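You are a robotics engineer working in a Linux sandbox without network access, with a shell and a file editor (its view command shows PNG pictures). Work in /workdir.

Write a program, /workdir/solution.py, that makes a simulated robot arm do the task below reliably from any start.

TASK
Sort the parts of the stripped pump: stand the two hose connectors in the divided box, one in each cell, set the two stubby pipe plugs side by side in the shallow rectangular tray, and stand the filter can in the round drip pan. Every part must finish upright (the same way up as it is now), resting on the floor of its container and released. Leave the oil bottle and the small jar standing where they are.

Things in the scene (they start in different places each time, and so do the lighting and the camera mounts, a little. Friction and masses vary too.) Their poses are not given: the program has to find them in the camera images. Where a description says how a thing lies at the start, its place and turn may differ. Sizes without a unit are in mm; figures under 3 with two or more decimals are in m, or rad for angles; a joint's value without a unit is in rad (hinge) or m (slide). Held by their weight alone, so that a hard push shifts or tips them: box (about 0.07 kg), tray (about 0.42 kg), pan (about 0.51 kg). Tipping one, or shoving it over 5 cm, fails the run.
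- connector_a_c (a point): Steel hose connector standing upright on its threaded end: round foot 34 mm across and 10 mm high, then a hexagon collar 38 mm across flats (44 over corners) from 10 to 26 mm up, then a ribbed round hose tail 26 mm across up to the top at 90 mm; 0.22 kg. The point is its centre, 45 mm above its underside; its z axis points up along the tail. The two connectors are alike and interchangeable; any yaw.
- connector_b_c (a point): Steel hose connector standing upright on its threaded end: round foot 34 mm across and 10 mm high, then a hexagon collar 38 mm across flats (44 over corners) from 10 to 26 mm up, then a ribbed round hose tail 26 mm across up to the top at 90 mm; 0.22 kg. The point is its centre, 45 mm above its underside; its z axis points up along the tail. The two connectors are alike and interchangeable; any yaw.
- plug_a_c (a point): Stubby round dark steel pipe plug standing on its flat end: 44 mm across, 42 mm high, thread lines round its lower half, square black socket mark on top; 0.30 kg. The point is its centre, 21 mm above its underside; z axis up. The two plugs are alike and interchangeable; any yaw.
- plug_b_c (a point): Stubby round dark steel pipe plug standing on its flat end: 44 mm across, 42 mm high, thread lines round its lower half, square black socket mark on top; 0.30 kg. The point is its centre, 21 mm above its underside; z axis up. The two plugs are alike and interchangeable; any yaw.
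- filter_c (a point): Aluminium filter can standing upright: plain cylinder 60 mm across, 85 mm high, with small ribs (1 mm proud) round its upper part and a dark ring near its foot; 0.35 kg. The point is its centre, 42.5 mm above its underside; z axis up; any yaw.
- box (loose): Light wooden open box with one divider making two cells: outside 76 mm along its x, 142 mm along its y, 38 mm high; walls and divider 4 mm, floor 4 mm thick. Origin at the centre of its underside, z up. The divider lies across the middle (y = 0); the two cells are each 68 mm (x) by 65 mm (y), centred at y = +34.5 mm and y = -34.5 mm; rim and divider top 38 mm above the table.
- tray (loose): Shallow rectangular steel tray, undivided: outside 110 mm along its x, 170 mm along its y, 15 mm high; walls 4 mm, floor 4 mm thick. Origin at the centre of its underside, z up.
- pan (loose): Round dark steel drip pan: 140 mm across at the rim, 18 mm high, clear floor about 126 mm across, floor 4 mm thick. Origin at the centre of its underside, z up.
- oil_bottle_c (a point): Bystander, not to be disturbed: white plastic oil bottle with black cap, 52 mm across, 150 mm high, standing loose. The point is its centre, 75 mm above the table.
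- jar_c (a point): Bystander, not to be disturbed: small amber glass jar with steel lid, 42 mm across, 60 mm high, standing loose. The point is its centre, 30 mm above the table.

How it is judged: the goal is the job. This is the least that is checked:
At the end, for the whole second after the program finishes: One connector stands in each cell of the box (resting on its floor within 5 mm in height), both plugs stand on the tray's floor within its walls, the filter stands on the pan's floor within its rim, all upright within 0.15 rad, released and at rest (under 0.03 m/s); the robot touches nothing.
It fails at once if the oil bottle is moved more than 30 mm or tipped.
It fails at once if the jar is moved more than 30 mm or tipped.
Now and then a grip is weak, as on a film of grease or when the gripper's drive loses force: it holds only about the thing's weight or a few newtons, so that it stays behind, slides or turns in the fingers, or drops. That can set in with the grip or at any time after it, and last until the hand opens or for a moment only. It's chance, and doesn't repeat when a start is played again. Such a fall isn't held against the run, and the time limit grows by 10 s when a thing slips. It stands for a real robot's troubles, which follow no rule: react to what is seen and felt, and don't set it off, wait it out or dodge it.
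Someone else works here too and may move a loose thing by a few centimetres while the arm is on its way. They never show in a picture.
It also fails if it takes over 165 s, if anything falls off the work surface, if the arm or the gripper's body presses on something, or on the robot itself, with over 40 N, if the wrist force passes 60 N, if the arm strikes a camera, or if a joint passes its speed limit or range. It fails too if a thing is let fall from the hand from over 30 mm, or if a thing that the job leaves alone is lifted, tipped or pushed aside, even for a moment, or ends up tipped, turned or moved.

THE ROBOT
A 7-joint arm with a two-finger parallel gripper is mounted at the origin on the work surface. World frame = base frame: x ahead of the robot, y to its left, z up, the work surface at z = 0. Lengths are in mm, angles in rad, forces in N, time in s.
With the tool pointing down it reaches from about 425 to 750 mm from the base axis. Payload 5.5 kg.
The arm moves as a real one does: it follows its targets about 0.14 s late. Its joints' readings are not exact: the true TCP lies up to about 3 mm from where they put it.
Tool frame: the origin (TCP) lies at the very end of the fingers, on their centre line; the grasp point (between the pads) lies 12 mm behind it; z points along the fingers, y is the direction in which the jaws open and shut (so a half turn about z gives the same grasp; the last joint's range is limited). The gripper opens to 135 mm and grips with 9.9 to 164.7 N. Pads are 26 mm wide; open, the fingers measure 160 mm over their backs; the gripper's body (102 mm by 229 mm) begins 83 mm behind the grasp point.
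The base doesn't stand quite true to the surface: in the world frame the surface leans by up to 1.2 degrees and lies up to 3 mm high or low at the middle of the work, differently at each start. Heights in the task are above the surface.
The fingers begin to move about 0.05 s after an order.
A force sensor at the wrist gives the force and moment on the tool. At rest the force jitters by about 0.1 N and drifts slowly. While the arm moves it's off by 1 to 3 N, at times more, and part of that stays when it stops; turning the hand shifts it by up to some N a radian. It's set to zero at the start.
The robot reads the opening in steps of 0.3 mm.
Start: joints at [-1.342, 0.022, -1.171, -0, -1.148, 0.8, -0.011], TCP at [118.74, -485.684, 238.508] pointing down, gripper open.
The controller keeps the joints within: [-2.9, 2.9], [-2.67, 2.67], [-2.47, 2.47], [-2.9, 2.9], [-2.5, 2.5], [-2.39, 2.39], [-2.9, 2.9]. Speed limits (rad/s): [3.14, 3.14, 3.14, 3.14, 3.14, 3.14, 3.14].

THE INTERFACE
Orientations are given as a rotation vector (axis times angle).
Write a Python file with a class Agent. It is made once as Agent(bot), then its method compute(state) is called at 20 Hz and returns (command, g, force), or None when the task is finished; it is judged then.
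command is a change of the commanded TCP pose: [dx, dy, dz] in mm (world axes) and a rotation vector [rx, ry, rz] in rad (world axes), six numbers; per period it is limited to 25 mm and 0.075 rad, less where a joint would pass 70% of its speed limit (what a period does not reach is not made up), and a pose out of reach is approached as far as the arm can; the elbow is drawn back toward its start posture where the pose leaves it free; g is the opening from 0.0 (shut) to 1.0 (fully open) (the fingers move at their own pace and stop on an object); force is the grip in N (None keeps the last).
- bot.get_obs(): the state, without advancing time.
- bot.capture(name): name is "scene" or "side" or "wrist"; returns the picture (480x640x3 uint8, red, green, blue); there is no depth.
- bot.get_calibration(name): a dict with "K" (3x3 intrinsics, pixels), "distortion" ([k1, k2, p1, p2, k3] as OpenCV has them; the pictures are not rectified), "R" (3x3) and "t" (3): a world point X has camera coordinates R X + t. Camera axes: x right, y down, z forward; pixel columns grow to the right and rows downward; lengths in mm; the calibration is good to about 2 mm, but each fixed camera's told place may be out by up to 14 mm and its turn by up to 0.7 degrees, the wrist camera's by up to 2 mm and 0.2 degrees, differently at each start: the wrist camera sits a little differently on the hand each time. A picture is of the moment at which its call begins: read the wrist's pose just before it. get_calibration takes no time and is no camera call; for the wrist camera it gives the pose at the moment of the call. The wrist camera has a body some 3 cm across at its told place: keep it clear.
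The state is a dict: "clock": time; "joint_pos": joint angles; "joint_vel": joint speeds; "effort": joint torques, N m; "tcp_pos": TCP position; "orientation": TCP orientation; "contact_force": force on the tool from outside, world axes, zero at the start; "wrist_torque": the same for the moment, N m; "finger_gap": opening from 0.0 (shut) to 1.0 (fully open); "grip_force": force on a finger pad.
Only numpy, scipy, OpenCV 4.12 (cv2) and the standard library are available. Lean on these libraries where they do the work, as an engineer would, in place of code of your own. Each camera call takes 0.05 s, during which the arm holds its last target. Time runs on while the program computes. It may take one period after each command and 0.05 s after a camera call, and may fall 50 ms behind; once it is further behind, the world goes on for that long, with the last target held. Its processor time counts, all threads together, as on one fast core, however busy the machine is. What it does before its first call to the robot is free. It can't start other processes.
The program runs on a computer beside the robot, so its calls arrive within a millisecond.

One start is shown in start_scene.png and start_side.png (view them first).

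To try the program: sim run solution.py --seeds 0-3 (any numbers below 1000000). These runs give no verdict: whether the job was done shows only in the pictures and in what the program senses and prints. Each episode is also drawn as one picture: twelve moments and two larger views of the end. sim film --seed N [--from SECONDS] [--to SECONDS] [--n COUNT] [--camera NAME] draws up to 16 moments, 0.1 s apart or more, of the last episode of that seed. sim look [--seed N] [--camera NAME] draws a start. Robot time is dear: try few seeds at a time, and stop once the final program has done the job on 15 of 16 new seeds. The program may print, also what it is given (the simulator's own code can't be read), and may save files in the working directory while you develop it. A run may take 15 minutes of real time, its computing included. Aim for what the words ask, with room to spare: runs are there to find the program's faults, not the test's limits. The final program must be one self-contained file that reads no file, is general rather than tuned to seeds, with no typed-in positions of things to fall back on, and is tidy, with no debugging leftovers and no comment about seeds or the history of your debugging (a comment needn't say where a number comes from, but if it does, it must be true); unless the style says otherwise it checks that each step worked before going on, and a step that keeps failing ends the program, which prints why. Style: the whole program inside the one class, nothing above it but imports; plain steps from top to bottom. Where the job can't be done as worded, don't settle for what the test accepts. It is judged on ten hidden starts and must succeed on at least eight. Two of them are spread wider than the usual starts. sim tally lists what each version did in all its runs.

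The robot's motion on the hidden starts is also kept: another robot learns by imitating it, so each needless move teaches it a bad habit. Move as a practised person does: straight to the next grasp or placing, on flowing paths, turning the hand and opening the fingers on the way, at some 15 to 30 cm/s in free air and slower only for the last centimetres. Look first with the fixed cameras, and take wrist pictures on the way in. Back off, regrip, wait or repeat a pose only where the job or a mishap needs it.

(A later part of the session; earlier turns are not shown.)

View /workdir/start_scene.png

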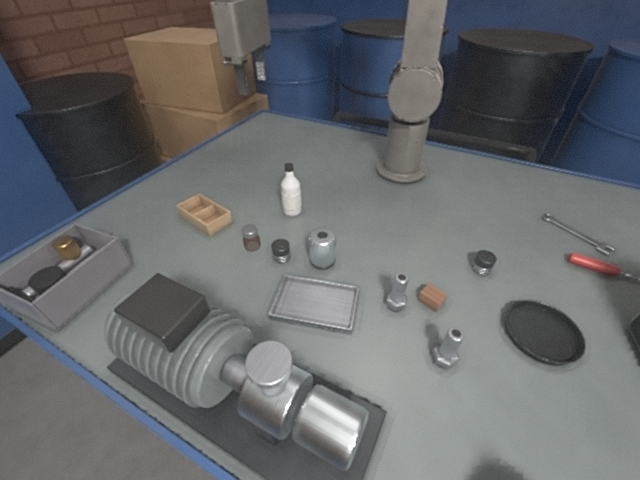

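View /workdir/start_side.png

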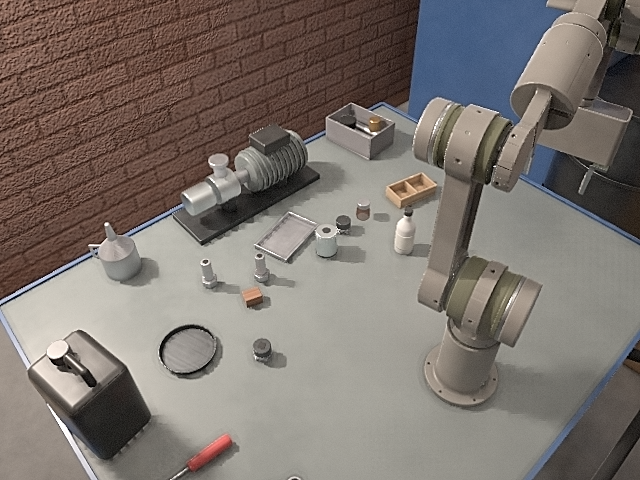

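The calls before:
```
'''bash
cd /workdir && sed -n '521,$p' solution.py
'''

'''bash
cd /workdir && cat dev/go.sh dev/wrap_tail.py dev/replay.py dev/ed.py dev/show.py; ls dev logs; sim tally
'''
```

```text
        within = any(self.inside(t.shape, (np.r_[pos[:2], t.pos[2] + 1] - t.pos) @ t.turn) for t in self.things if t.shape.radius > 50)
        return self.bench_height(pos) + self.FLOOR * within

    def obstacles(self, leave_out=None):
        """All that stands on the bench, as upright cylinders (x, y, radius, top)."""
        rows = [self.clutter]
        for thing in self.things:
            if thing is leave_out or (self.held and thing is self.held.part):
                continue
            discs = thing.shape.discs
            if not self.is_upright(thing):
                middle = thing.pos + thing.turn[:, 2] * thing.shape.top / 2
                rows.append([(*middle[:2], thing.shape.top / 2 + 10, self.top_of(thing))])
            else:
                doubt = 0 if thing.seen_at > 0 else 8
                rows.append(np.c_[thing.pos[:2] + discs[:, :2] @ thing.turn[:2, :2].T, discs[:, 2] + doubt, discs[:, 3] + thing.pos[2]])
        return np.vstack(rows)

    def gaps(self, poses, obstacles, gap):
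        """For every pose, obstacle and piece of the hand: the sideways gap, and the TCP height that clears it."""
        # Fingers, their rails, body, camera and wrist, as (x from, x to, half width in y, from and to behind the TCP).
        boxes = [(-14, 14, gap / 2 + 14, 0, 35), (-22, 22, gap / 2 + 56, 68, 95), (-51, 51, 115, 95, 140), (50, 115, 30, 165, 225)]
        if poses[:, 4].any():
            boxes += [(-14, 14, gap / 2 + 16, 35, 68), (-51, 51, 115, 140, 200), (-51, 51, 115, 200, 280), (-65, 65, 65, 280, 400)]
        if self.held:
            hull = self.hull(self.held.part.shape, self.held.foot + (0, 0, self.held.slid), self.held.turn)
            low, high = hull.min(0), hull.max(0)
            boxes.append((low[0], high[0], high[1], -high[2], -low[2]))
        boxes = np.array(boxes, float)
        x, back = boxes[:, [0, 0, 1, 1]], boxes[:, [3, 4, 3, 4]]
        c, s = np.cos(poses[:, 4, None, None, None]), np.sin(poses[:, 4, None, None, None])
        ahead, underside = x * c + back * s, (back * c - x * s).min(3)
        reach = 200 + np.abs(ahead).max()
        obstacles = obstacles[np.linalg.norm(obstacles[:, None, :2] - poses[::3, :2], axis=2).min(1) < reach]
        dx, dy = (obstacles[:, :2] - poses[:, None, :2]).transpose(2, 0, 1)
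        c, s = np.cos(poses[:, 3:4]), np.sin(poses[:, 3:4])
        u, v = (dx * c + dy * s)[..., None], np.abs(dy * c - dx * s)[..., None]
        du = np.maximum(np.maximum(ahead.min(3) - u, u - ahead.max(3)), 0)
        aside = np.hypot(du, np.maximum(v - boxes[:, 2], 0)) - obstacles[:, 2:3]
        return aside, obstacles[:, 3:] - underside

    def needed_heights(self, way, start):
        """The TCP height needed at each pose; what stands close beside the start or the goal may be passed as closely."""
        aside, clear = self.gaps(np.vstack([start, way]), self.obstacles(), max(self.gap, self.finger_gap()))
        margin = np.clip(np.minimum(aside[0], aside[-1]) - 12, 5, 0.7 * self.MARGIN)
        needed = clear + self.MARGIN - 20 * np.maximum(aside - margin, 0)
        return needed[1:].max((1, 2), initial=-np.inf)

    def room(self, poses, target, gap):
        """The least distance of the hand from all but the target, at each pose."""
        aside, clear = self.gaps(poses, self.obstacles(target), gap)
        return np.maximum(aside, 2 * (poses[:, 2, None, None] - clear)).min((1, 2), initial=100)

    def easy_yaw(self, pos):
        """The yaw that has the last joint in the middle of its range."""
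        return self.wrist_zero + np.arctan2(pos[1], pos[0])

    def nearest_yaw(self, yaw, pos):
        return self.easy_yaw(pos) + (yaw - self.easy_yaw(pos) + np.pi) % (2 * np.pi) - np.pi

    def strain(self, poses):
        """A cost for tilted poses that twist the last joint far or take the wrist out of its easy reach."""
        yaw, tilt = poses[:, 3], poses[:, 4]
        wrist = poses[:, :2] + 350 * np.sin(tilt)[:, None] * np.c_[np.cos(yaw), np.sin(yaw)]
        twist = yaw - self.easy_yaw(wrist.T)
        return (np.maximum(np.abs(np.hypot(*wrist.T) - 540) - 100, 0) / 70) ** 2 + 0.2 * twist ** 2 + 20 * (np.abs(twist) > 2.1)

    def choose_yaw(self, goal, target, present):
        """The hand's turn at the goal that leaves most room for the least turning."""
        yaws = present + np.arange(-60, 61) * 0.08
        yaws = yaws[np.abs(yaws - self.easy_yaw(goal)) < 2.4]
        poses = np.c_[np.tile(goal, (len(yaws), 1)), yaws, 0 * yaws]
        room = self.room(poses, target, self.held.width + self.PLAY if self.held else self.gap)
        cost = 0.01 * np.maximum(30 - room, 0) ** 2 + np.abs(yaws - present) + 0.25 * (yaws - self.easy_yaw(goal)) ** 2
        self.room_note = room[cost.argmin()]
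        return yaws[cost.argmin()]

    # ------------------------------------------------------------------ finding things with the fixed cameras

    def survey(self):
        """Find every thing, and the workshop's other gear, in the two fixed cameras' pictures."""
        views = [self.take_picture(name) for name in ("scene", "side")]
        x, y = np.meshgrid(np.arange(160, 850, 3.0), np.arange(-690, 690, 3.0), indexing="ij")
        grid = np.dstack([x, y, 0 * x])
        free = (np.hypot(x, y) > 350) & (np.abs(np.arctan2(y, x)) < 1.1)
        for view in views:
            view.gear = self.not_bench(view)
            view.ground = self.project(view, grid + (0, 0, 15)).astype(np.float32)
            arm = self.arm_mask(view)
            view.features[arm > 0] = 0
            view.hidden = cv2.remap(cv2.dilate(arm, np.ones((15, 15))), view.ground, None, cv2.INTER_NEAREST, borderValue=1)
        for shape in self.shapes.values():
            for _ in range(shape.count):
                within = np.hypot(x, y) < (860 if shape.kind in self.BYSTANDERS else 785)
                maps = [self.score_map(view, shape, grid, free & within) for view in views]
                # The cameras disagree by a few centimetres, so each backs the other's peaks from nearby.
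                backing = [np.maximum(ndimage.maximum_filter(score, 23), 0.45 * shape.usual * view.hidden)
                           for view, (score, _) in zip(views, maps)]
                total = np.array([maps[i][0] + 0.9 * np.minimum(backing[1 - i], maps[i][0]) for i in (0, 1)])
                lead, i, j = np.unravel_index(total.argmax(), total.shape)
                if total.max() < 0.7 * shape.usual:
                    if shape.kind == "block":
                        continue
                    raise RuntimeError(f"the fixed cameras show no {shape.kind}")
                window = np.abs(grid - grid[i, j]).max(-1) < 38
                spots = [grid.reshape(-1, 3)[(score * window).argmax()] for score, _ in maps]
                scores = np.array([(score * window).max() for score, _ in maps])
                trusted = scores > 0.65 * scores.max()
                pos = np.mean(np.array(spots)[trusted], axis=0)
                thing = Record(shape=shape, pos=pos, turn=self.yawed(maps[lead][1][i, j]), lift=0, fits=[],
                               seen_at=-1, seen_from=np.inf, place=None, tries=0, scores=scores)
                self.things.append(thing)
                for view, spot, good in zip(views, spots, trusted):
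                    mask = self.outline_mask(view, self.hull(shape, spot if good else pos, thing.turn))
                    view.gear[cv2.dilate(mask, np.ones((11, 11))) > 0] = 0
                    if good:
                        view.features[mask > 0, 4 if shape.radius > 50 else 0:] = 0
                free &= np.hypot(x - pos[0], y - pos[1]) > (min(shape.half) if shape.half else shape.radius) + 20
                thing.rival = (total * free).max() / total.max()
        self.views = views
        self.map_clutter(views)

    def score_map(self, view, shape, grid, free):
        """The shape's best match score and yaw at every free place of the grid that is not bare bench."""
        busy = view.features[..., 6] if shape.kind == "box" else np.hypot(view.features[..., 0], view.features[..., 1])
        busy = cv2.remap(cv2.blur(busy, (3, 3)), view.ground, None, cv2.INTER_NEAREST)
        wanted = free & (cv2.blur(busy, (int(shape.radius * 0.7),) * 2) > 0.12)
        best, yaws = np.zeros(free.shape), np.zeros(free.shape)
        tile, stride, turns = (80, 2, np.arange(20) * np.pi / 20) if shape.half else (40, 1, np.zeros(1))
        for i in range(0, grid.shape[0], tile):
            for j in range(0, grid.shape[1], tile):
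                part = np.s_[i:i + tile:stride, j:j + tile:stride]
                here = wanted[part]
                if here.any():
                    scores = np.array([self.match(view, shape, grid[part][here], self.yawed(yaw)) for yaw in turns])
                    best[part][here], yaws[part][here] = scores.max(0), turns[scores.argmax(0)]
        return best, yaws

    def not_bench(self, view):
        """Mask of all that is not part of the bench's smooth top."""
        rough = cv2.blur(np.hypot(view.features[..., 0], view.features[..., 1]), (3, 3))
        smooth = cv2.erode((rough < 0.3).astype(np.uint8), np.ones((3, 3)))
        labels = cv2.connectedComponents(smooth, connectivity=4)[1].astype(np.float32)
        a = np.linspace(-0.8, 0.8, 60)
        reach = np.array([np.c_[r * np.cos(a), r * np.sin(a), 0 * a] for r in (450, 520, 590, 660)])
        votes = np.bincount(self.sample(view, labels, reach).astype(int).ravel())
        bench = np.isin(labels, 1 + np.flatnonzero(votes[1:] >= 12)).astype(np.uint8)
        return 1 - cv2.dilate(bench, np.ones((7, 7)))

    def arm_mask(self, view):
        """The broad patches that are not bench and lie over the base, where the upper arm stands."""
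        column = [(135 * np.cos(a), 135 * np.sin(a), z) for a in np.arange(12) * np.pi / 6 for z in (0, 750)]
        return cv2.morphologyEx(view.gear, cv2.MORPH_OPEN, np.ones((17, 17))) & self.outline_mask(view, np.array(column))

    def map_clutter(self, views):
        """The gear round the work: upright columns that hide the bench in both pictures."""
        x, y = np.meshgrid(np.arange(150, 900, 15.0), np.arange(-795, 800, 15.0), indexing="ij")
        masks = [cv2.morphologyEx(view.gear, cv2.MORPH_OPEN, np.ones((11, 11))) for view in views]
        solid, top = (np.hypot(x, y) > 620) & (np.hypot(x, y) < 920), np.zeros(x.shape)
        for z in range(10, 280, 20):
            for view, mask in zip(views, masks):
                solid &= self.sample(view, mask, np.dstack([x, y, 0 * x + z]), outside=1) > 0
            top[solid] = z + 20
        slope = top > ndimage.minimum_filter(top, 3)
        self.clutter = np.c_[x[slope], y[slope], np.full(slope.sum(), 10), top[slope]]
        self.hmap = top

    # ------------------------------------------------------------------ following things with the wrist camera

    def wrist_view(self):
        """Where the wrist camera is now, and which of its pixels the hand and its load leave free."""
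        view = self.camera("wrist")
        state = self.bot.get_obs()
        view.tcp, view.frame = state["tcp_pos"], Rotation.from_rotvec(state["orientation"]).as_matrix()
        view.time = state["clock"]
        half = state["finger_gap"] * self.FULL_GAP / 2
        covered = np.zeros((240, 320), np.uint8)
        covered[194:] = 1
        for side in (-1, 1):
            finger = [(x, side * (half + y), z) for x in (-16, 16) for y, z in ((-2, 3), (15, 3), (-2, -90), (22, -90))]
            covered |= self.outline_mask(view, view.tcp + np.array(finger) @ view.frame.T)
        if self.held:
            load = self.hull(self.held.part.shape, *self.load_pose(view.tcp, view.frame))
            covered |= cv2.dilate(self.outline_mask(view, load), np.ones((9, 9)))
        view.free = 1 - covered
        return view

    def share_in_sight(self, view, shape, pos, turn):
        points, rows = self.template(view, shape, pos, turn)
        weights = np.abs(rows).sum(1)
        return weights @ self.sample(view, view.free, (pos + points)[None])[0] / weights.sum()

    def in_sight(self, view, thing):
        if np.linalg.norm(thing.pos[:2] - view.tcp[:2]) > 400 or (self.held and thing is self.held.part):
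            return False
        return self.share_in_sight(view, thing.shape, thing.pos, thing.turn) > (0.5 if thing.shape.radius > 50 else 0.8)

    def worth_a_look(self, target):
        if target is None:
            return self.held is not None and abs(self.pose[4]) < 0.05
        view = self.wrist_view()
        if np.linalg.norm(target.pos[:2] - view.tcp[:2]) < 40 or self.in_sight(view, target):
            return True
        return self.clock - self.last_look > 0.5 and any(self.in_sight(view, t) for t in self.things if t.seen_at < 0)

    def look(self, target):
        """Take a wrist picture: the load and the target are measured at once, the rest in the periods that follow."""
        self.view = self.take_picture("wrist")
        self.last_look = self.view.time
        if self.held:
            self.check_load(self.view)
        if target is not None:
            self.track(self.view, target)
        others = [t for t in self.things if t is not target and t.place is None and self.in_sight(self.view, t)]
        self.unchecked = sorted(others, key=lambda t: -t.seen_at)

    def check_load(self, view):
        """Measure how far the held part has slid down in the fingers."""
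        held = self.held
        foot, turn = self.load_pose(view.tcp, view.frame)
        slides, across = (a.ravel() for a in np.meshgrid(np.arange(-5, 40.0), np.arange(-3, 4.0)))
        spots = foot + across[:, None] * view.frame[:, 0] + (held.slid - slides)[:, None] * (0, 0, 1)
        scores = self.match(Record(**{**vars(view), "features": view.unmasked}), held.part.shape, spots, turn) - 0.01 * across ** 2
        self.load_note = (scores.max(), slides[scores.argmax()], across[scores.argmax()])
        if scores.max() > 0.45 and slides[scores.argmax()] > 6:
            held.slid = slides[scores.argmax()]

    def track(self, view, thing, reach=60, sure=0.88):
        """Look for a thing round its last place in a wrist picture. True if it was found."""
        shape, toppled = thing.shape, not self.is_upright(thing)
        offsets = np.arange(-reach, reach + 1, 3.0 if shape.half else 2.5)
        spots = thing.pos + np.array([(x, y, 0) for x in offsets for y in offsets if np.hypot(x, y) <= reach])
        for other in self.things:
            if other is not thing and (other.shape.radius > 50) == (shape.radius > 50) and not (self.held and other is self.held.part):
                spots = spots[np.linalg.norm(spots[:, :2] - other.pos[:2], axis=1) > 30]
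        if not len(spots):
            return False
        yaws = np.arange(-2, 3) if shape.half or toppled else [0]
        pos, turn = self.best_match(view, shape, spots, [self.yawed(0.12 * yaw) @ thing.turn for yaw in yaws])
        spots = pos + np.c_[1.5 * np.mgrid[-8:9, -8:9].reshape(2, -1).T, np.zeros(17 * 17)]
< truncated lines 241-328 >
...    if best is None:
            return False
        part.pos, part.turn, part.fits = best.pos, best.turn, []
        if self.is_upright(part):
            part.pos, part.turn = self.on_level(best, self.support(best.pos)), np.eye(3)
        part.lift, part.seen_at = part.pos[2] - self.bench_height(part.pos), view.time
        return True

    def refine(self, view, shape, start, turn):
        """Pull a shape's edges onto the sharp edges of the full picture. Returns the pose, its covariance and merits."""
        leaning = abs(turn[2, 2]) < 0.98
        middle, steps = np.array([0, 0, shape.top / 2]), np.arange(-9, 10)
        centre = first = start + turn @ middle
        prior, turned = np.diag([1e-3, 1e-3, 4 if leaning else 0.2, 1e-3, 0.3]), np.zeros(2)
        for tolerance in (5, 3, 2, 1.5, 1.5):
            points, tangents, weights, polarity = self.edges(shape, turn.T @ (view.eye - centre) + middle, 5 if shape.radius > 50 else 3)
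            points = (points - middle) @ turn.T
            axes = 0.01 * np.array([np.array([0, 0, 1]) * (leaning or bool(shape.half)), np.cross((0, 0, 1), turn[:, 2]) * leaning])
            nudges = [*np.eye(3), *np.cross(axes[:, None], points), tangents @ turn.T]
            pixels = self.project(view, centre + points)
            shifts = np.array([self.project(view, centre + points + nudge) - pixels for nudge in nudges]) / view.scale
            normals = shifts[5] @ [[0, 1], [-1, 0]] / (np.linalg.norm(shifts[5], axis=1, keepdims=True) + 1e-9)

            # The best edge along each normal, to a fraction of a pixel.
            across = ((pixels + 0.5) / view.scale - 0.5)[:, None] + steps[:, None] * normals[:, None]
            profile = cv2.remap(view.sharp, across.astype(np.float32), None, cv2.INTER_LINEAR, borderMode=cv2.BORDER_REPLICATE)
            slope = (profile[:, 2:] - profile[:, :-2]) / 2
            slope = np.where(np.abs(polarity[:, None]) > 0.5, (slope.mean(2) * np.sign(polarity[:, None])).clip(0), np.abs(slope).mean(2))
            peaks = (slope[:, 1:-1] >= slope[:, 2:]) & (slope[:, 1:-1] > slope[:, :-2])
            merit = peaks * np.sqrt(slope[:, 1:-1]) / (1 + (steps[2:-2] / tolerance) ** 2)
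            best = merit.argmax(1)
            left, peak, right = (slope[np.arange(len(best)), best + k] for k in range(3))
            error = steps[2:-2][best] + np.clip(0.5 * (right - left) / np.maximum(2 * peak - left - right, 1e-6), -1, 1)

            # One robust Gauss-Newton step.
            weights = weights * self.sample(view, view.free, (centre + points)[None])[0]
            trust = weights * (merit.max(1) > 0) * peak ** 2 / (peak ** 2 + 0.03 ** 2) / (1 + (error / tolerance) ** 2) ** 2
            jacobian = (shifts[:5] * normals).sum(2).T
            information = np.einsum("pi,p,pj->ij", jacobian, trust, jacobian) + prior
            change = np.linalg.solve(information, jacobian.T @ (trust * error) + prior @ np.r_[first - centre, -turned])
            turned += change[3:]
            centre, turn = centre + change[:3], Rotation.from_rotvec(change[3:] @ axes).as_matrix() @ turn
        pos = centre - turn @ middle
        sight = view.eye - centre - (0, 0, 0.35 * shape.top * (not leaning))
        covariance = 9 * np.linalg.inv(information)[:3, :3] + 1.5 ** 2 * np.eye(3) + 0.015 ** 2 * np.outer(sight, sight)
        share = self.share_in_sight(view, shape, pos, turn)
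        return Record(pos=pos, turn=turn, covariance=covariance, share=share, support=share * trust.sum() / max(weights.sum(), 1),
                      score=self.match(view, shape, pos[None], turn)[0] / shape.usual)

    @staticmethod
    def on_level(fit, z):
        """Where a fitted thing stands if its height is known."""
        return fit.pos + fit.covariance[2] / fit.covariance[2, 2] * (z - fit.pos[2])

    def bench_height(self, pos):
        return self.plane[0] + self.plane[1] * (pos[0] - 550) + self.plane[2] * pos[1]

    def fit_bench(self):
        """Fit the bench's plane to the things' measured heights and to the landings felt, and stand the things on it."""
        rows = [(1, 0, 0, 0, 3), (0, 1, 0, 0, 0.012), (0, 0, 1, 0, 0.012)]        # (factors, value, deviation)
        rows += [(0, *step, 1.5) for step in self.felt_slopes]
        for thing in self.things:
            if thing.fits and thing.shape.kind != "block" and self.is_upright(thing):
                informations = np.linalg.inv([fit.covariance for fit in thing.fits])
                covariance = np.linalg.inv(informations.sum(0))
                pos = covariance @ np.einsum("nij,nj->i", informations, [fit.pos for fit in thing.fits])
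                rows.append((1, pos[0] - 550, pos[1], pos[2] - thing.lift, np.sqrt(covariance[2, 2] + 2 ** 2)))
                thing.height_note = np.round(rows[-1][3:], 1)
        rows = np.array(rows)
        rows = rows[:, :4] / rows[:, 4:]
        self.plane = least_squares(lambda plane: rows[:, :3] @ plane - rows[:, 3], self.plane, lambda plane: rows[:, :3],
                                   loss="soft_l1", x_scale=(1, 0.005, 0.005), max_nfev=8).x
        for thing in self.things:
            z = self.bench_height(thing.pos) + thing.lift
            thing.pos = self.on_level(thing.fits[-1], z) if thing.fits else np.r_[thing.pos[:2], z]

    # ------------------------------------------------------------------ pictures and shape matching

    def camera(self, name):
        cal = self.bot.get_calibration(name)
        R, t, K = (np.asarray(cal[key], float) for key in "RtK")
        return Record(R=R, t=t, K=K, k=np.asarray(cal["distortion"], float), eye=-R.T @ t,
                      scale=0.5 if name == "wrist" else 1.0)

    def take_picture(self, name):
        view = self.wrist_view() if name == "wrist" else self.camera(name)
        view.image = np.asarray(self.bot.capture(name))
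        view.features = self.features(cv2.resize(view.image, None, fx=view.scale, fy=view.scale, interpolation=cv2.INTER_AREA))
        if name == "wrist":
            view.sharp = np.log(cv2.GaussianBlur(view.image.astype(np.float32), (0, 0), 0.8) + 15)
            view.unmasked = view.features
            view.features = view.features * view.free[..., None]
        return view

    @staticmethod
    def features(image):
        """Per pixel: edge direction as a doubled angle (2), signed gradient (2), darkness, amber, wood colour, roughness."""
        def mean(picture):
            return cv2.transform(picture, np.full((1, 3), 1 / 3))

        log = np.log(cv2.GaussianBlur(image.astype(np.float32), (0, 0), 0.9) + 15)
        gx, gy = cv2.Sobel(log, -1, 1, 0, scale=1 / 8), cv2.Sobel(log, -1, 0, 1, scale=1 / 8)
        xx, yy, xy = mean(gx * gx), mean(gy * gy), mean(gx * gy)
        weak, strong = xx + yy + 0.03 ** 2, np.sqrt(xx + yy + 0.08 ** 2)
        bench = cv2.medianBlur(cv2.resize(image, None, fx=0.2, fy=0.2, interpolation=cv2.INTER_AREA), 31)
        dark = np.clip(mean(np.log(cv2.resize(bench, image.shape[1::-1]) + np.float32(15)) - log) / 0.6, -1, 1)
        red, yellow = (hue - np.median(hue[::8, ::8]) for hue in (log[..., 0] - log[..., 1], log[..., 1] - log[..., 2]))
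        amber = np.clip(np.minimum(red - 0.04, 0.65 - red) / 0.14, 0, 1)
        wood = np.clip(np.minimum(yellow - 0.05, 2 * red) / 0.18, 0, 1)
        return cv2.merge([(xx - yy) / weak, 2 * xy / weak, mean(gx) / strong, mean(gy) / strong, dark, amber, wood, (xx + yy) / strong ** 2])

    @staticmethod
    def project(view, points):
        """World points to pixels of the view's feature picture."""
        cam = np.einsum("ij,...j->...i", view.R, points) + view.t
        ray = cam[..., :2] / np.maximum(cam[..., 2:], 1)
        r2 = np.minimum((ray ** 2).sum(-1, keepdims=True), 3)
        pixels = ray * (1 + view.k[0] * r2 + view.k[1] * r2 ** 2) * view.K[0, 0] + view.K[:2, 2]
        return (pixels + 0.5) * view.scale - 0.5

    def sample(self, view, picture, points, outside=0):
        return cv2.remap(picture, self.project(view, points).astype(np.float32), None, cv2.INTER_NEAREST, borderValue=outside)

    def outline_mask(self, view, points):
        mask = np.zeros((int(480 * view.scale), int(640 * view.scale)), np.uint8)
        pixels = self.project(view, points).clip(-5000, 5000).round().astype(np.int32)
        return cv2.fillConvexPoly(mask, cv2.convexHull(pixels), 1)

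    @staticmethod
    def yawed(yaw):
        c, s = np.cos(yaw), np.sin(yaw)
        return np.array([[c, -s, 0], [s, c, 0], [0, 0, 1]])

    @staticmethod
    def make_shape(kind, usual, count=1, outline=None, half=None, top=None, bars=(), bore=0, rim=0,
                   paint=(), flank=(), rings=()):
        """A shape record; its discs (x, y, radius, top) are the room it takes up."""
        if half:
            radius = np.hypot(*half)
            discs = [(x * (half[0] - 12), y * (half[1] - 12), 15, top) for x in np.linspace(-1, 1, 4) for y in np.linspace(-1, 1, 7)]
        else:
            outline = np.array(outline, float)
            radius, top = outline[:, 0].max(), outline[-1, 1]
            discs = [(0, 0, max(r0, r1) + (8 if kind == "block" else 1), z) for (r0, _), (r1, z) in zip(outline, outline[1:])]
        return Record(kind=kind, usual=usual, count=count, outline=outline, half=half, top=top, bars=bars, bore=bore,
                      rim=rim, paint=list(paint), flank=list(flank), rings=rings, radius=radius, discs=np.array(discs))

    @staticmethod
    def hull(shape, pos, turn):
        """Points whose convex hull holds a thing."""
        if shape.half:
            points = [(i * shape.half[0], j * shape.half[1], z) for i in (-1, 1) for j in (-1, 1) for z in (0, shape.top)]
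        else:
            points = [(r * np.cos(a), r * np.sin(a), z) for r, z in shape.outline for a in np.arange(12) * np.pi / 6]
        return pos + np.array(points) @ turn.T

    @staticmethod
    def inside(shape, points):
        level = (points[..., 2] > 0) & (points[..., 2] < shape.top)
        if shape.half:
            return level & (np.abs(points[..., :2]) < np.subtract(shape.half, 0.3)).all(-1)
        radius = np.interp(points[..., 2], shape.outline[:, 1], shape.outline[:, 0])
        return level & (np.hypot(points[..., 0], points[..., 1]) < radius - 0.3)

    def edges(self, shape, eye, spacing):
        """The shape's edges in sight of the eye, in its own frame: points, tangents, weights, polarities."""
        pieces = []

        def line(a, b, weight, polarity=0):
            a, b = np.array(a, float), np.array(b, float)
            length = np.linalg.norm(b - a)
            n = max(1, round(length / spacing))
            pieces.append(np.hstack([a + (np.arange(n)[:, None] + 0.5) / n * (b - a), np.tile([*(b - a) / length, weight, polarity], (n, 1))]))

        def ring(r, z, weight, polarity=0):
            a = np.linspace(0, 2 * np.pi, max(10, round(2 * np.pi * r / spacing)), endpoint=False)
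            pieces.append(np.transpose(np.broadcast_arrays(r * np.cos(a), r * np.sin(a), z, -np.sin(a), np.cos(a), 0, weight, polarity)))

        if shape.half:
            for inset, z, *weights in ((0, shape.top, 1, shape.rim), (4, shape.top, 1, 0.6), (0, 0, 0.6, 0)):
                corners = np.array([(1, 1), (-1, 1), (-1, -1), (1, -1)]) * np.subtract(shape.half, inset)
                for i in range(4):
                    line((*corners[i - 1], z), (*corners[i], z), *weights)
            for y in shape.bars:
                line((4 - shape.half[0], y, shape.top), (shape.half[0] - 4, y, shape.top), 1)
        else:
            ring(*shape.outline[-1], 1, shape.rim * (eye[2] > shape.top))
            ring(*shape.outline[0], 1 if eye[2] < 0 else 0.7, -shape.rim * (eye[2] < 0))
            for r, z in shape.rings if eye[2] < 0.8 * np.linalg.norm(eye) else ():
                ring(r, z, 0.8)
            if shape.bore:
                ring(shape.bore, shape.top, 1, 1.5)
            for (r0, z0), (r1, z1) in zip(shape.outline, shape.outline[1:]):
                graze = (r0 + (r1 - r0) / max(z1 - z0, 1) * (eye[2] - z0)) / max(np.hypot(*eye[:2]), 1)
                if z1 - z0 > 2 and abs(graze) < 0.9:
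                    for a in np.arctan2(eye[1], eye[0]) + np.array([-1, 1]) * np.arccos(graze):
                        line((r0 * np.cos(a), r0 * np.sin(a), z0), (r1 * np.cos(a), r1 * np.sin(a), z1), 1)
        edge = np.vstack(pieces)
        sight = (eye - edge[:, :3]) / np.linalg.norm(eye - edge[:, :3], axis=1, keepdims=True)
        edge[:, 6] *= np.sqrt(1 - (edge[:, 3:6] * sight).sum(1) ** 2)
        edge = edge[~self.inside(shape, edge[:, :3] + np.array([2, 5, 10, 20, 35, 50, 70])[:, None, None] * sight).any(0)]
        return edge[:, :3], edge[:, 3:6], edge[:, 6], edge[:, 7]

    def template(self, view, shape, pos, turn):
        """Offsets from pos at which to read the picture's features, and the weights they count with."""
        eye = turn.T @ (view.eye - pos)
        points, tangents, weights, polarity = self.edges(shape, eye, 16 if shape.radius > 50 else 8)
        points = points @ turn.T
        along = self.project(view, pos + points + tangents @ turn.T) - self.project(view, pos + points)
        a = np.arctan2(along[:, 1], along[:, 0]) + np.pi / 2
        rows = np.c_[np.cos(2 * a), np.sin(2 * a), polarity * np.cos(a), polarity * np.sin(a), np.zeros((len(a), 4))]
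        rows *= weights[:, None] / weights.sum()
        for low, high, *colour in shape.paint + shape.flank * int(abs(turn[2, 2]) < 0.98):
            z = np.linspace(low, high, 9)
            if shape.half:
                xy = np.array([(i, j) for i in (-0.75, 0, 0.75) for j in (-0.85, 0, 0.85)]) * shape.half
            else:
                a = np.arctan2(eye[1], eye[0]) + np.tile([-0.7, 0, 0.7], 3)
                xy = (0.85 if abs(turn[2, 2]) > 0.98 else 0.97) * np.interp(z, shape.outline[:, 1], shape.outline[:, 0])[:, None] * np.c_[np.cos(a), np.sin(a)]
            points = np.vstack([points, np.c_[xy, z] @ turn.T])
            rows = np.vstack([rows, np.tile([0, 0, 0, 0, *colour], (9, 1)) / 9])
        return points, rows.astype(np.float32)

    def match(self, view, shape, spots, turn):
        """How well the shape fits the picture at each of some neighbouring spots."""
        middle = spots.mean(0)
        points, rows = self.template(view, shape, middle, turn)
        # The template's pattern of pixels is taken to change linearly from spot to spot.
        probes = middle + np.vstack([np.zeros(3), np.eye(3)])
        patterns = (self.project(view, probes[:, None] + points) - self.project(view, probes)[:, None]).astype(np.float32)
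        shifts = np.einsum("sk,kp->sp", (spots - middle).astype(np.float32), (patterns[1:] - patterns[0]).reshape(3, -1))
        pixels = shifts.reshape(len(spots), -1, 2) + patterns[0] + self.project(view, spots)[:, None].astype(np.float32)
        found = cv2.remap(view.features, pixels, None, cv2.INTER_NEAREST)
        return np.einsum("sp,p->s", found.reshape(len(spots), -1), rows.ravel())
```

```text
cd /workdir; (cat solution.py; echo "DROP=dict($2)"; cat dev/wrap_tail.py) > dev/wrapped.py; sim run dev/wrapped.py --seeds $1 > last.log
python3 - <<'P'
import re,os
seed=None
for l in open('/workdir/last.log'):
    m=re.match(r'seed (\d+):',l)
    if m: seed=m[1]
    if l.strip().startswith('/workdir/logs/'): os.rename(l.strip(),f'/workdir/logs/s{seed}.pk')
    elif 'printed:' not in l: print(l.rstrip().replace("peaks (forces smoothed over 0.04 s; joint_speed as a share of its limit)","peaks"))
P

import pickle, time, traceback
Base=Agent
class Agent(Base):
    def __init__(s,bot):
        s.L=dict(states=[],pics=[],notes=[]); s.t0=None
        super().__init__(bot)
    def note(s,*a): s.L['notes'].append((round(s.state['clock'],2),)+a)
    def take_picture(s,name):
        o=s.bot.get_obs(); c=s.bot.get_calibration(name)
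        v=super().take_picture(name); v.id=len(s.L['pics']); s.L['pics'].append(dict(name=name,obs=o,cal=c,img=v.image,fits=[])); return v
    def track(s,view,thing,*a,**k):
        s.track_note=None
        ok=super().track(view,thing,*a,**k); n=s.track_note
        if n:
            s.note('track',view.id,thing.shape.kind,ok,*np.round(n[:3],2).tolist(),n[3].round(1).tolist())
            s.L['pics'][view.id]['fits'].append((thing.shape.kind,ok,n))
        return ok
    def check_load(s,view):
        s.load_note=None
        r=super().check_load(view); s.note('load',view.id,s.load_note and np.round(s.load_note,2).tolist()); return r
    def travel(s,g,t,*a,**k):
        s.note('TRAVEL',t and t.shape.kind,g().round(),np.round(a,2).tolist()); r=yield from super().travel(g,t,*a,**k); s.note('ARRIVED',r,'room',round(float(getattr(s,'room_note',0)),1),'q7',round(s.state['joint_pos'][6],2),'plane',(s.plane*[1,100,100]).round(2).tolist()); return r
    def land(s):
        z=s.pose[2]; r=yield from super().land(); s.note('TOUCH',r,'lowered',round(z-s.state['tcp_pos'][2],1)); return r
    def likely_rests(s,view,part):
        F=super().likely_rests(view,part)
        for f in F[:2]: s.note('FIND',view.id,part.shape.kind,round(f.merit,2),f.pos.round(),f.turn[:,2].round(2))
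        if F: s.L['pics'][view.id]['fits'].append((part.shape.kind,True,(0,0,0,F[0].pos,F[0].turn)))
        return F
    def settle_on(s,part,fits,view):
        r=super().settle_on(part,fits,view); F=sorted([f.note for f in fits],key=lambda n:-n[0])
        for m,f in F[:3]: s.note('SETTLE',view.id,r,round(m,2),f.pos.round(),f.turn[:,2].round(2))
        s.L['pics'][view.id]['fits'].append((part.shape.kind,r,(0,0,0,F[0][1].pos,F[0][1].turn)))
        return r
    def turn_over(s,part):
        try: return (yield from super().turn_over(part))
        finally: s.note('TURNED',s.turn_note)
    def compute(s,st):
        t=time.process_time()
        try: r=super().compute(st)
        except Exception: traceback.print_exc(); print(traceback.format_exc()); r=None
        if DROP and r is not None:
            s.dropped=getattr(s,'dropped',[])
            if s.held and s.held.wary and s.held.part.shape.kind in DROP and s.held.part.shape.kind not in s.dropped and np.linalg.norm(s.state['tcp_pos'][:2]-s.held.part.pos[:2])>DROP[s.held.part.shape.kind]:
                s.dropped.append(s.held.part.shape.kind); s.open_for=3; s.open_to=s.held.width+6; s.note('DROP')
            if getattr(s,'open_for',0)>0: s.open_for-=1; r=(r[0],s.open_to/135,r[2])
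        s.L['states'].append(dict(st,cpu=time.process_time()-t,pose=getattr(s,'pose',np.zeros(5)).copy(),gap=s.gap))
        if r is None:
            for n in('scene','side'):
                s.L['pics'].append(dict(name=n,obs=st,cal=s.bot.get_calibration(n),img=np.array(s.bot.capture(n)),fits=[]))
            s.L['things']=[(t.shape.kind,t.pos,getattr(t,'height_note',None)) for t in s.things]
            f=f'/workdir/logs/{time.time_ns()%10**13}.pk'; print(f); pickle.dump(s.L,open(f,'wb'))
        return r
import pickle,sys,time,importlib,numpy as np
sys.path.insert(0,'/workdir'); sys.path.insert(0,'/workdir/dev')
from t1 import Bot
M=importlib.import_module(sys.argv[1]); R=M.Record
def one(seed):
    b=Bot(f'/workdir/logs/s{seed}.pk'); A=M.Agent(b); A.survey(); out=[]; L=pickle.load(open(f'/workdir/logs/s{seed}.pk','rb'))
    final={k:p for k,p,_ in L['things']}
    for i,p in enumerate(b.P):
        if not p['fits']: continue
        A.held=None
        if p['obs']['grip_force']>5:
            g=p['obs']['finger_gap']*135; k=min(A.JOBS,key=lambda k:abs(A.JOBS[k].width-g)); A.held=R(part=R(shape=A.shapes[k]),foot=np.array([0,0,A.JOBS[k].grip_height]),turn=np.diag([1,-1,-1]),slid=0)
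        b.i=i; v=A.take_picture('wrist')
        for k,ok,n in p['fits']:
            if k not in('box','tray','pan','jar','bottle'): continue
            th=[t for t in A.things if t.shape.kind==k][0]
            A.track_note=None; t=time.process_time(); ok=A.track(v,th); t=time.process_time()-t
            if A.track_note and A.track_note[1]>.3: out.append((seed,i,k,ok,np.linalg.norm(th.pos[:2]-final[k][:2]),t,*A.track_note[:3]))
    return out
from multiprocessing import Pool
O=sum(Pool(4).map(one,sys.argv[2:]),[])
for k in('box','tray','pan','jar','bottle'):
    o=[x for x in O if x[2]==k]; e=[x[4] for x in o if x[3]]
    print(k,len(o),'rejected',sum(not x[3] for x in o),'err 50/90/max',np.percentile(e,[50,90,100]).round(1),'ms',np.percentile([x[5]*1e3 for x in o],[50,100]).round())
for x in O:
    if x[4]>6 or not x[3]: print(x[:4],np.round(x[4:],2))
s=open('/workdir/solution.py').read()
def rep(a,b):
    global s
    assert a in s,a
    s=s.replace(a,b)
def between(a,b,new):
    global s
    i=s.index(a); j=s.index(b,i); s=s[:i]+new+s[j:]
def save(): open('/workdir/solution.py','w').write(s)
import pickle,sys,numpy as np,cv2
sys.path.insert(0,'/workdir')
np.set_printoptions(precision=1,suppress=True,linewidth=200)
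L=pickle.load(open(f'/workdir/logs/s{sys.argv[2]}.pk','rb')); mode=sys.argv[1]
t0,t1=map(float,sys.argv[3:5]) if len(sys.argv)>4 else (0,999)
if mode in('n','N'):
    for n in L['notes']:
        if t0<=n[0]<=t1 and (mode=='n' or n[1].isupper()): print(*n)
    if mode=='n':
      for t in L['things']: print(t)
if mode=='s':
    for s in L['states']:
        if t0<=s['clock']<=t1: print(round(s['clock'],2),s['tcp_pos'],s['pose'][:3],s['pose'][3:].round(2).tolist(),s['contact_force'],round(s['finger_gap']*135,1),round(s['grip_force'],1),round(s['cpu']*1e3))
if mode=='p':
    from solution import Agent,Record
    A=Agent(None); I=[]
    for i,p in enumerate(L['pics']):
        if not t0<=p['obs']['clock']<=t1: continue
        c=p['cal']; v=Record(R=c['R'],t=c['t'],K=c['K'],k=c['distortion'],eye=-c['R'].T@c['t'],scale=1)
        im=p['img'][...,::-1].copy()
        for k,ok,n in p['fits']:
            pos,turn=n[3:5]; e=A.edges(A.shapes[k],turn.T@(v.eye-pos),4)[0]
            for u in A.project(v,pos+e@turn.T): cv2.circle(im,tuple(u.round().astype(int)),1,(0,255,0) if ok else (0,0,255),-1)
        cv2.putText(im,f"{i} t={p['obs']['clock']:.2f}",(5,25),0,.8,(0,255,255),2); I.append(im)
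    w=3 if len(I)<=12 else 5
    I=I[:30]
    while len(I)%w: I.append(I[0]*0)
    M=np.vstack([np.hstack(I[i:i+w]) for i in range(0,len(I),w)]); f=1900/M.shape[1]
    cv2.imwrite('/workdir/m.png',cv2.resize(M,None,fx=f,fy=f,interpolation=cv2.INTER_AREA))
if mode=='g':
    S=[s for s in L['states'][1:] if t0<=s['clock']<=t1]; T=np.array([s['clock'] for s in S]); X=np.array([s['tcp_pos'] for s in S])
    V=np.diff(X,axis=0)/np.diff(T)[:,None]; V=np.vstack([V[:1],V])
    panels=[np.c_[X[:,2],[s['finger_gap']*135 for s in S]],np.c_[np.hypot(V[:,0],V[:,1]),V[:,2]],np.array([s['contact_force'] for s in S]),np.array([s['joint_pos'] for s in S]),np.array([[s['cpu']*1e3] for s in S])]
    im=np.full((1250,1900,3),255,'u1'); C=[(200,0,0),(0,130,0),(0,0,220),(0,150,200),(150,0,150),(120,120,0),(0,0,0)]
    fx=lambda t:50+(t-T[0])/(T[-1]-T[0])*1840
    for t in range(int(T[0])+1,int(T[-1])+1): cv2.line(im,(int(fx(t)),0),(int(fx(t)),1250),(225,)*3); cv2.putText(im,str(t),(int(fx(t)),1245),0,.4,(0,0,0))
    for k,Y in enumerate(panels):
        lo,hi=min(Y.min(),0),Y.max(); fy=lambda y:k*250+235-(y-lo)/(hi-lo)*225
        for y in (lo,0,hi,hi/2): cv2.line(im,(50,int(fy(y))),(1900,int(fy(y))),(200,)*3); cv2.putText(im,f'{y:.1f}',(0,int(fy(y))+4),0,.4,(0,0,0))
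        for j in range(Y.shape[1]): cv2.polylines(im,[np.c_[fx(T),fy(Y[:,j])].astype('i4')],0,C[j],1,16)
    cv2.imwrite('/workdir/m.png',im)
if mode=='f':
    S=L['states']; F=np.array([s['contact_force'] for s in S])
    for i in range(10,len(S)):
        d=F[i]-np.median(F[i-10:i-4],0)
        if np.linalg.norm(d)>t0+12*(t0==0): s=S[i]; print(round(s['clock'],2),s['tcp_pos'],s['pose'],d,round(s['finger_gap']*135,1),round(s['grip_force']))
dev:
b2.py
bench.py
collect.py
collect_tail.py
ed.py
ends.py
go.sh
ortho.py
probe.py
replay.py
show.py
start.py
t1.py
t2.py
t3.py
t4.py
v1.py
vis.py
wrap_tail.py
wrapped.py
z.py

logs:
s0.pk
s1.pk
s12.pk
s13.pk
s14.pk
s15.pk
s16.pk
s17.pk
s18.pk
s19.pk
s2.pk
s3.pk
s4.pk
s5.pk
s6.pk
versions 1-1: 1 runs
version 2, dev/start.py: 40 runs, on seeds 0-39; peak wrist force 0 N, highest fall 0 mm, largest shift of a thing to be left alone 0 mm
version 3, dev/probe.py: 4 runs, on seeds 1-4; peak wrist force 3 N, highest fall 0 mm, largest shift of a thing to be left alone 0 mm
version 4, dev/wrapped.py: 1 runs, on seeds 0; peak wrist force 3 N, highest fall 0 mm, largest shift of a thing to be left alone 0 mm
version 5, dev/wrapped.py: 1 runs, on seeds 0; peak wrist force 26 N, highest fall 0 mm, largest shift of a thing to be left alone 0 mm
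version 6, dev/wrapped.py: 4 runs, on seeds 1-4; peak wrist force 26 N, highest fall 0 mm, largest shift of a thing to be left alone 0 mm
version 7, dev/wrapped.py: 2 runs, on seeds 5-6; peak wrist force 0 N, highest fall 0 mm, largest shift of a thing to be left alone 0 mm
version 8, dev/wrapped.py: 2 runs, on seeds 5-6; peak wrist force 29 N, highest fall 29 mm, largest shift of a thing to be left alone 0 mm
version 9, dev/collect.py: 5 runs, on seeds 7-11; peak wrist force 58 N, highest fall 146 mm, largest shift of a thing to be left alone 0 mm
version 10, dev/wrapped.py: 2 runs, on seeds 5-6; peak wrist force 56 N, highest fall 25 mm, largest shift of a thing to be left alone 0 mm
version 11, dev/wrapped.py: 2 runs, on seeds 5-6; peak wrist force 23 N, highest fall 25 mm, largest shift of a thing to be left alone 0 mm
version 12, dev/wrapped.py: 2 runs, on seeds 5-6; peak wrist force 19 N, highest fall 30 mm, largest shift of a thing to be left alone 0 mm
version 13, dev/wrapped.py: 8 runs, on seeds 12-19; peak wrist force 23 N, highest fall 0 mm, largest shift of a thing to be left alone 0 mm
The program as it stands hasn't run.
```

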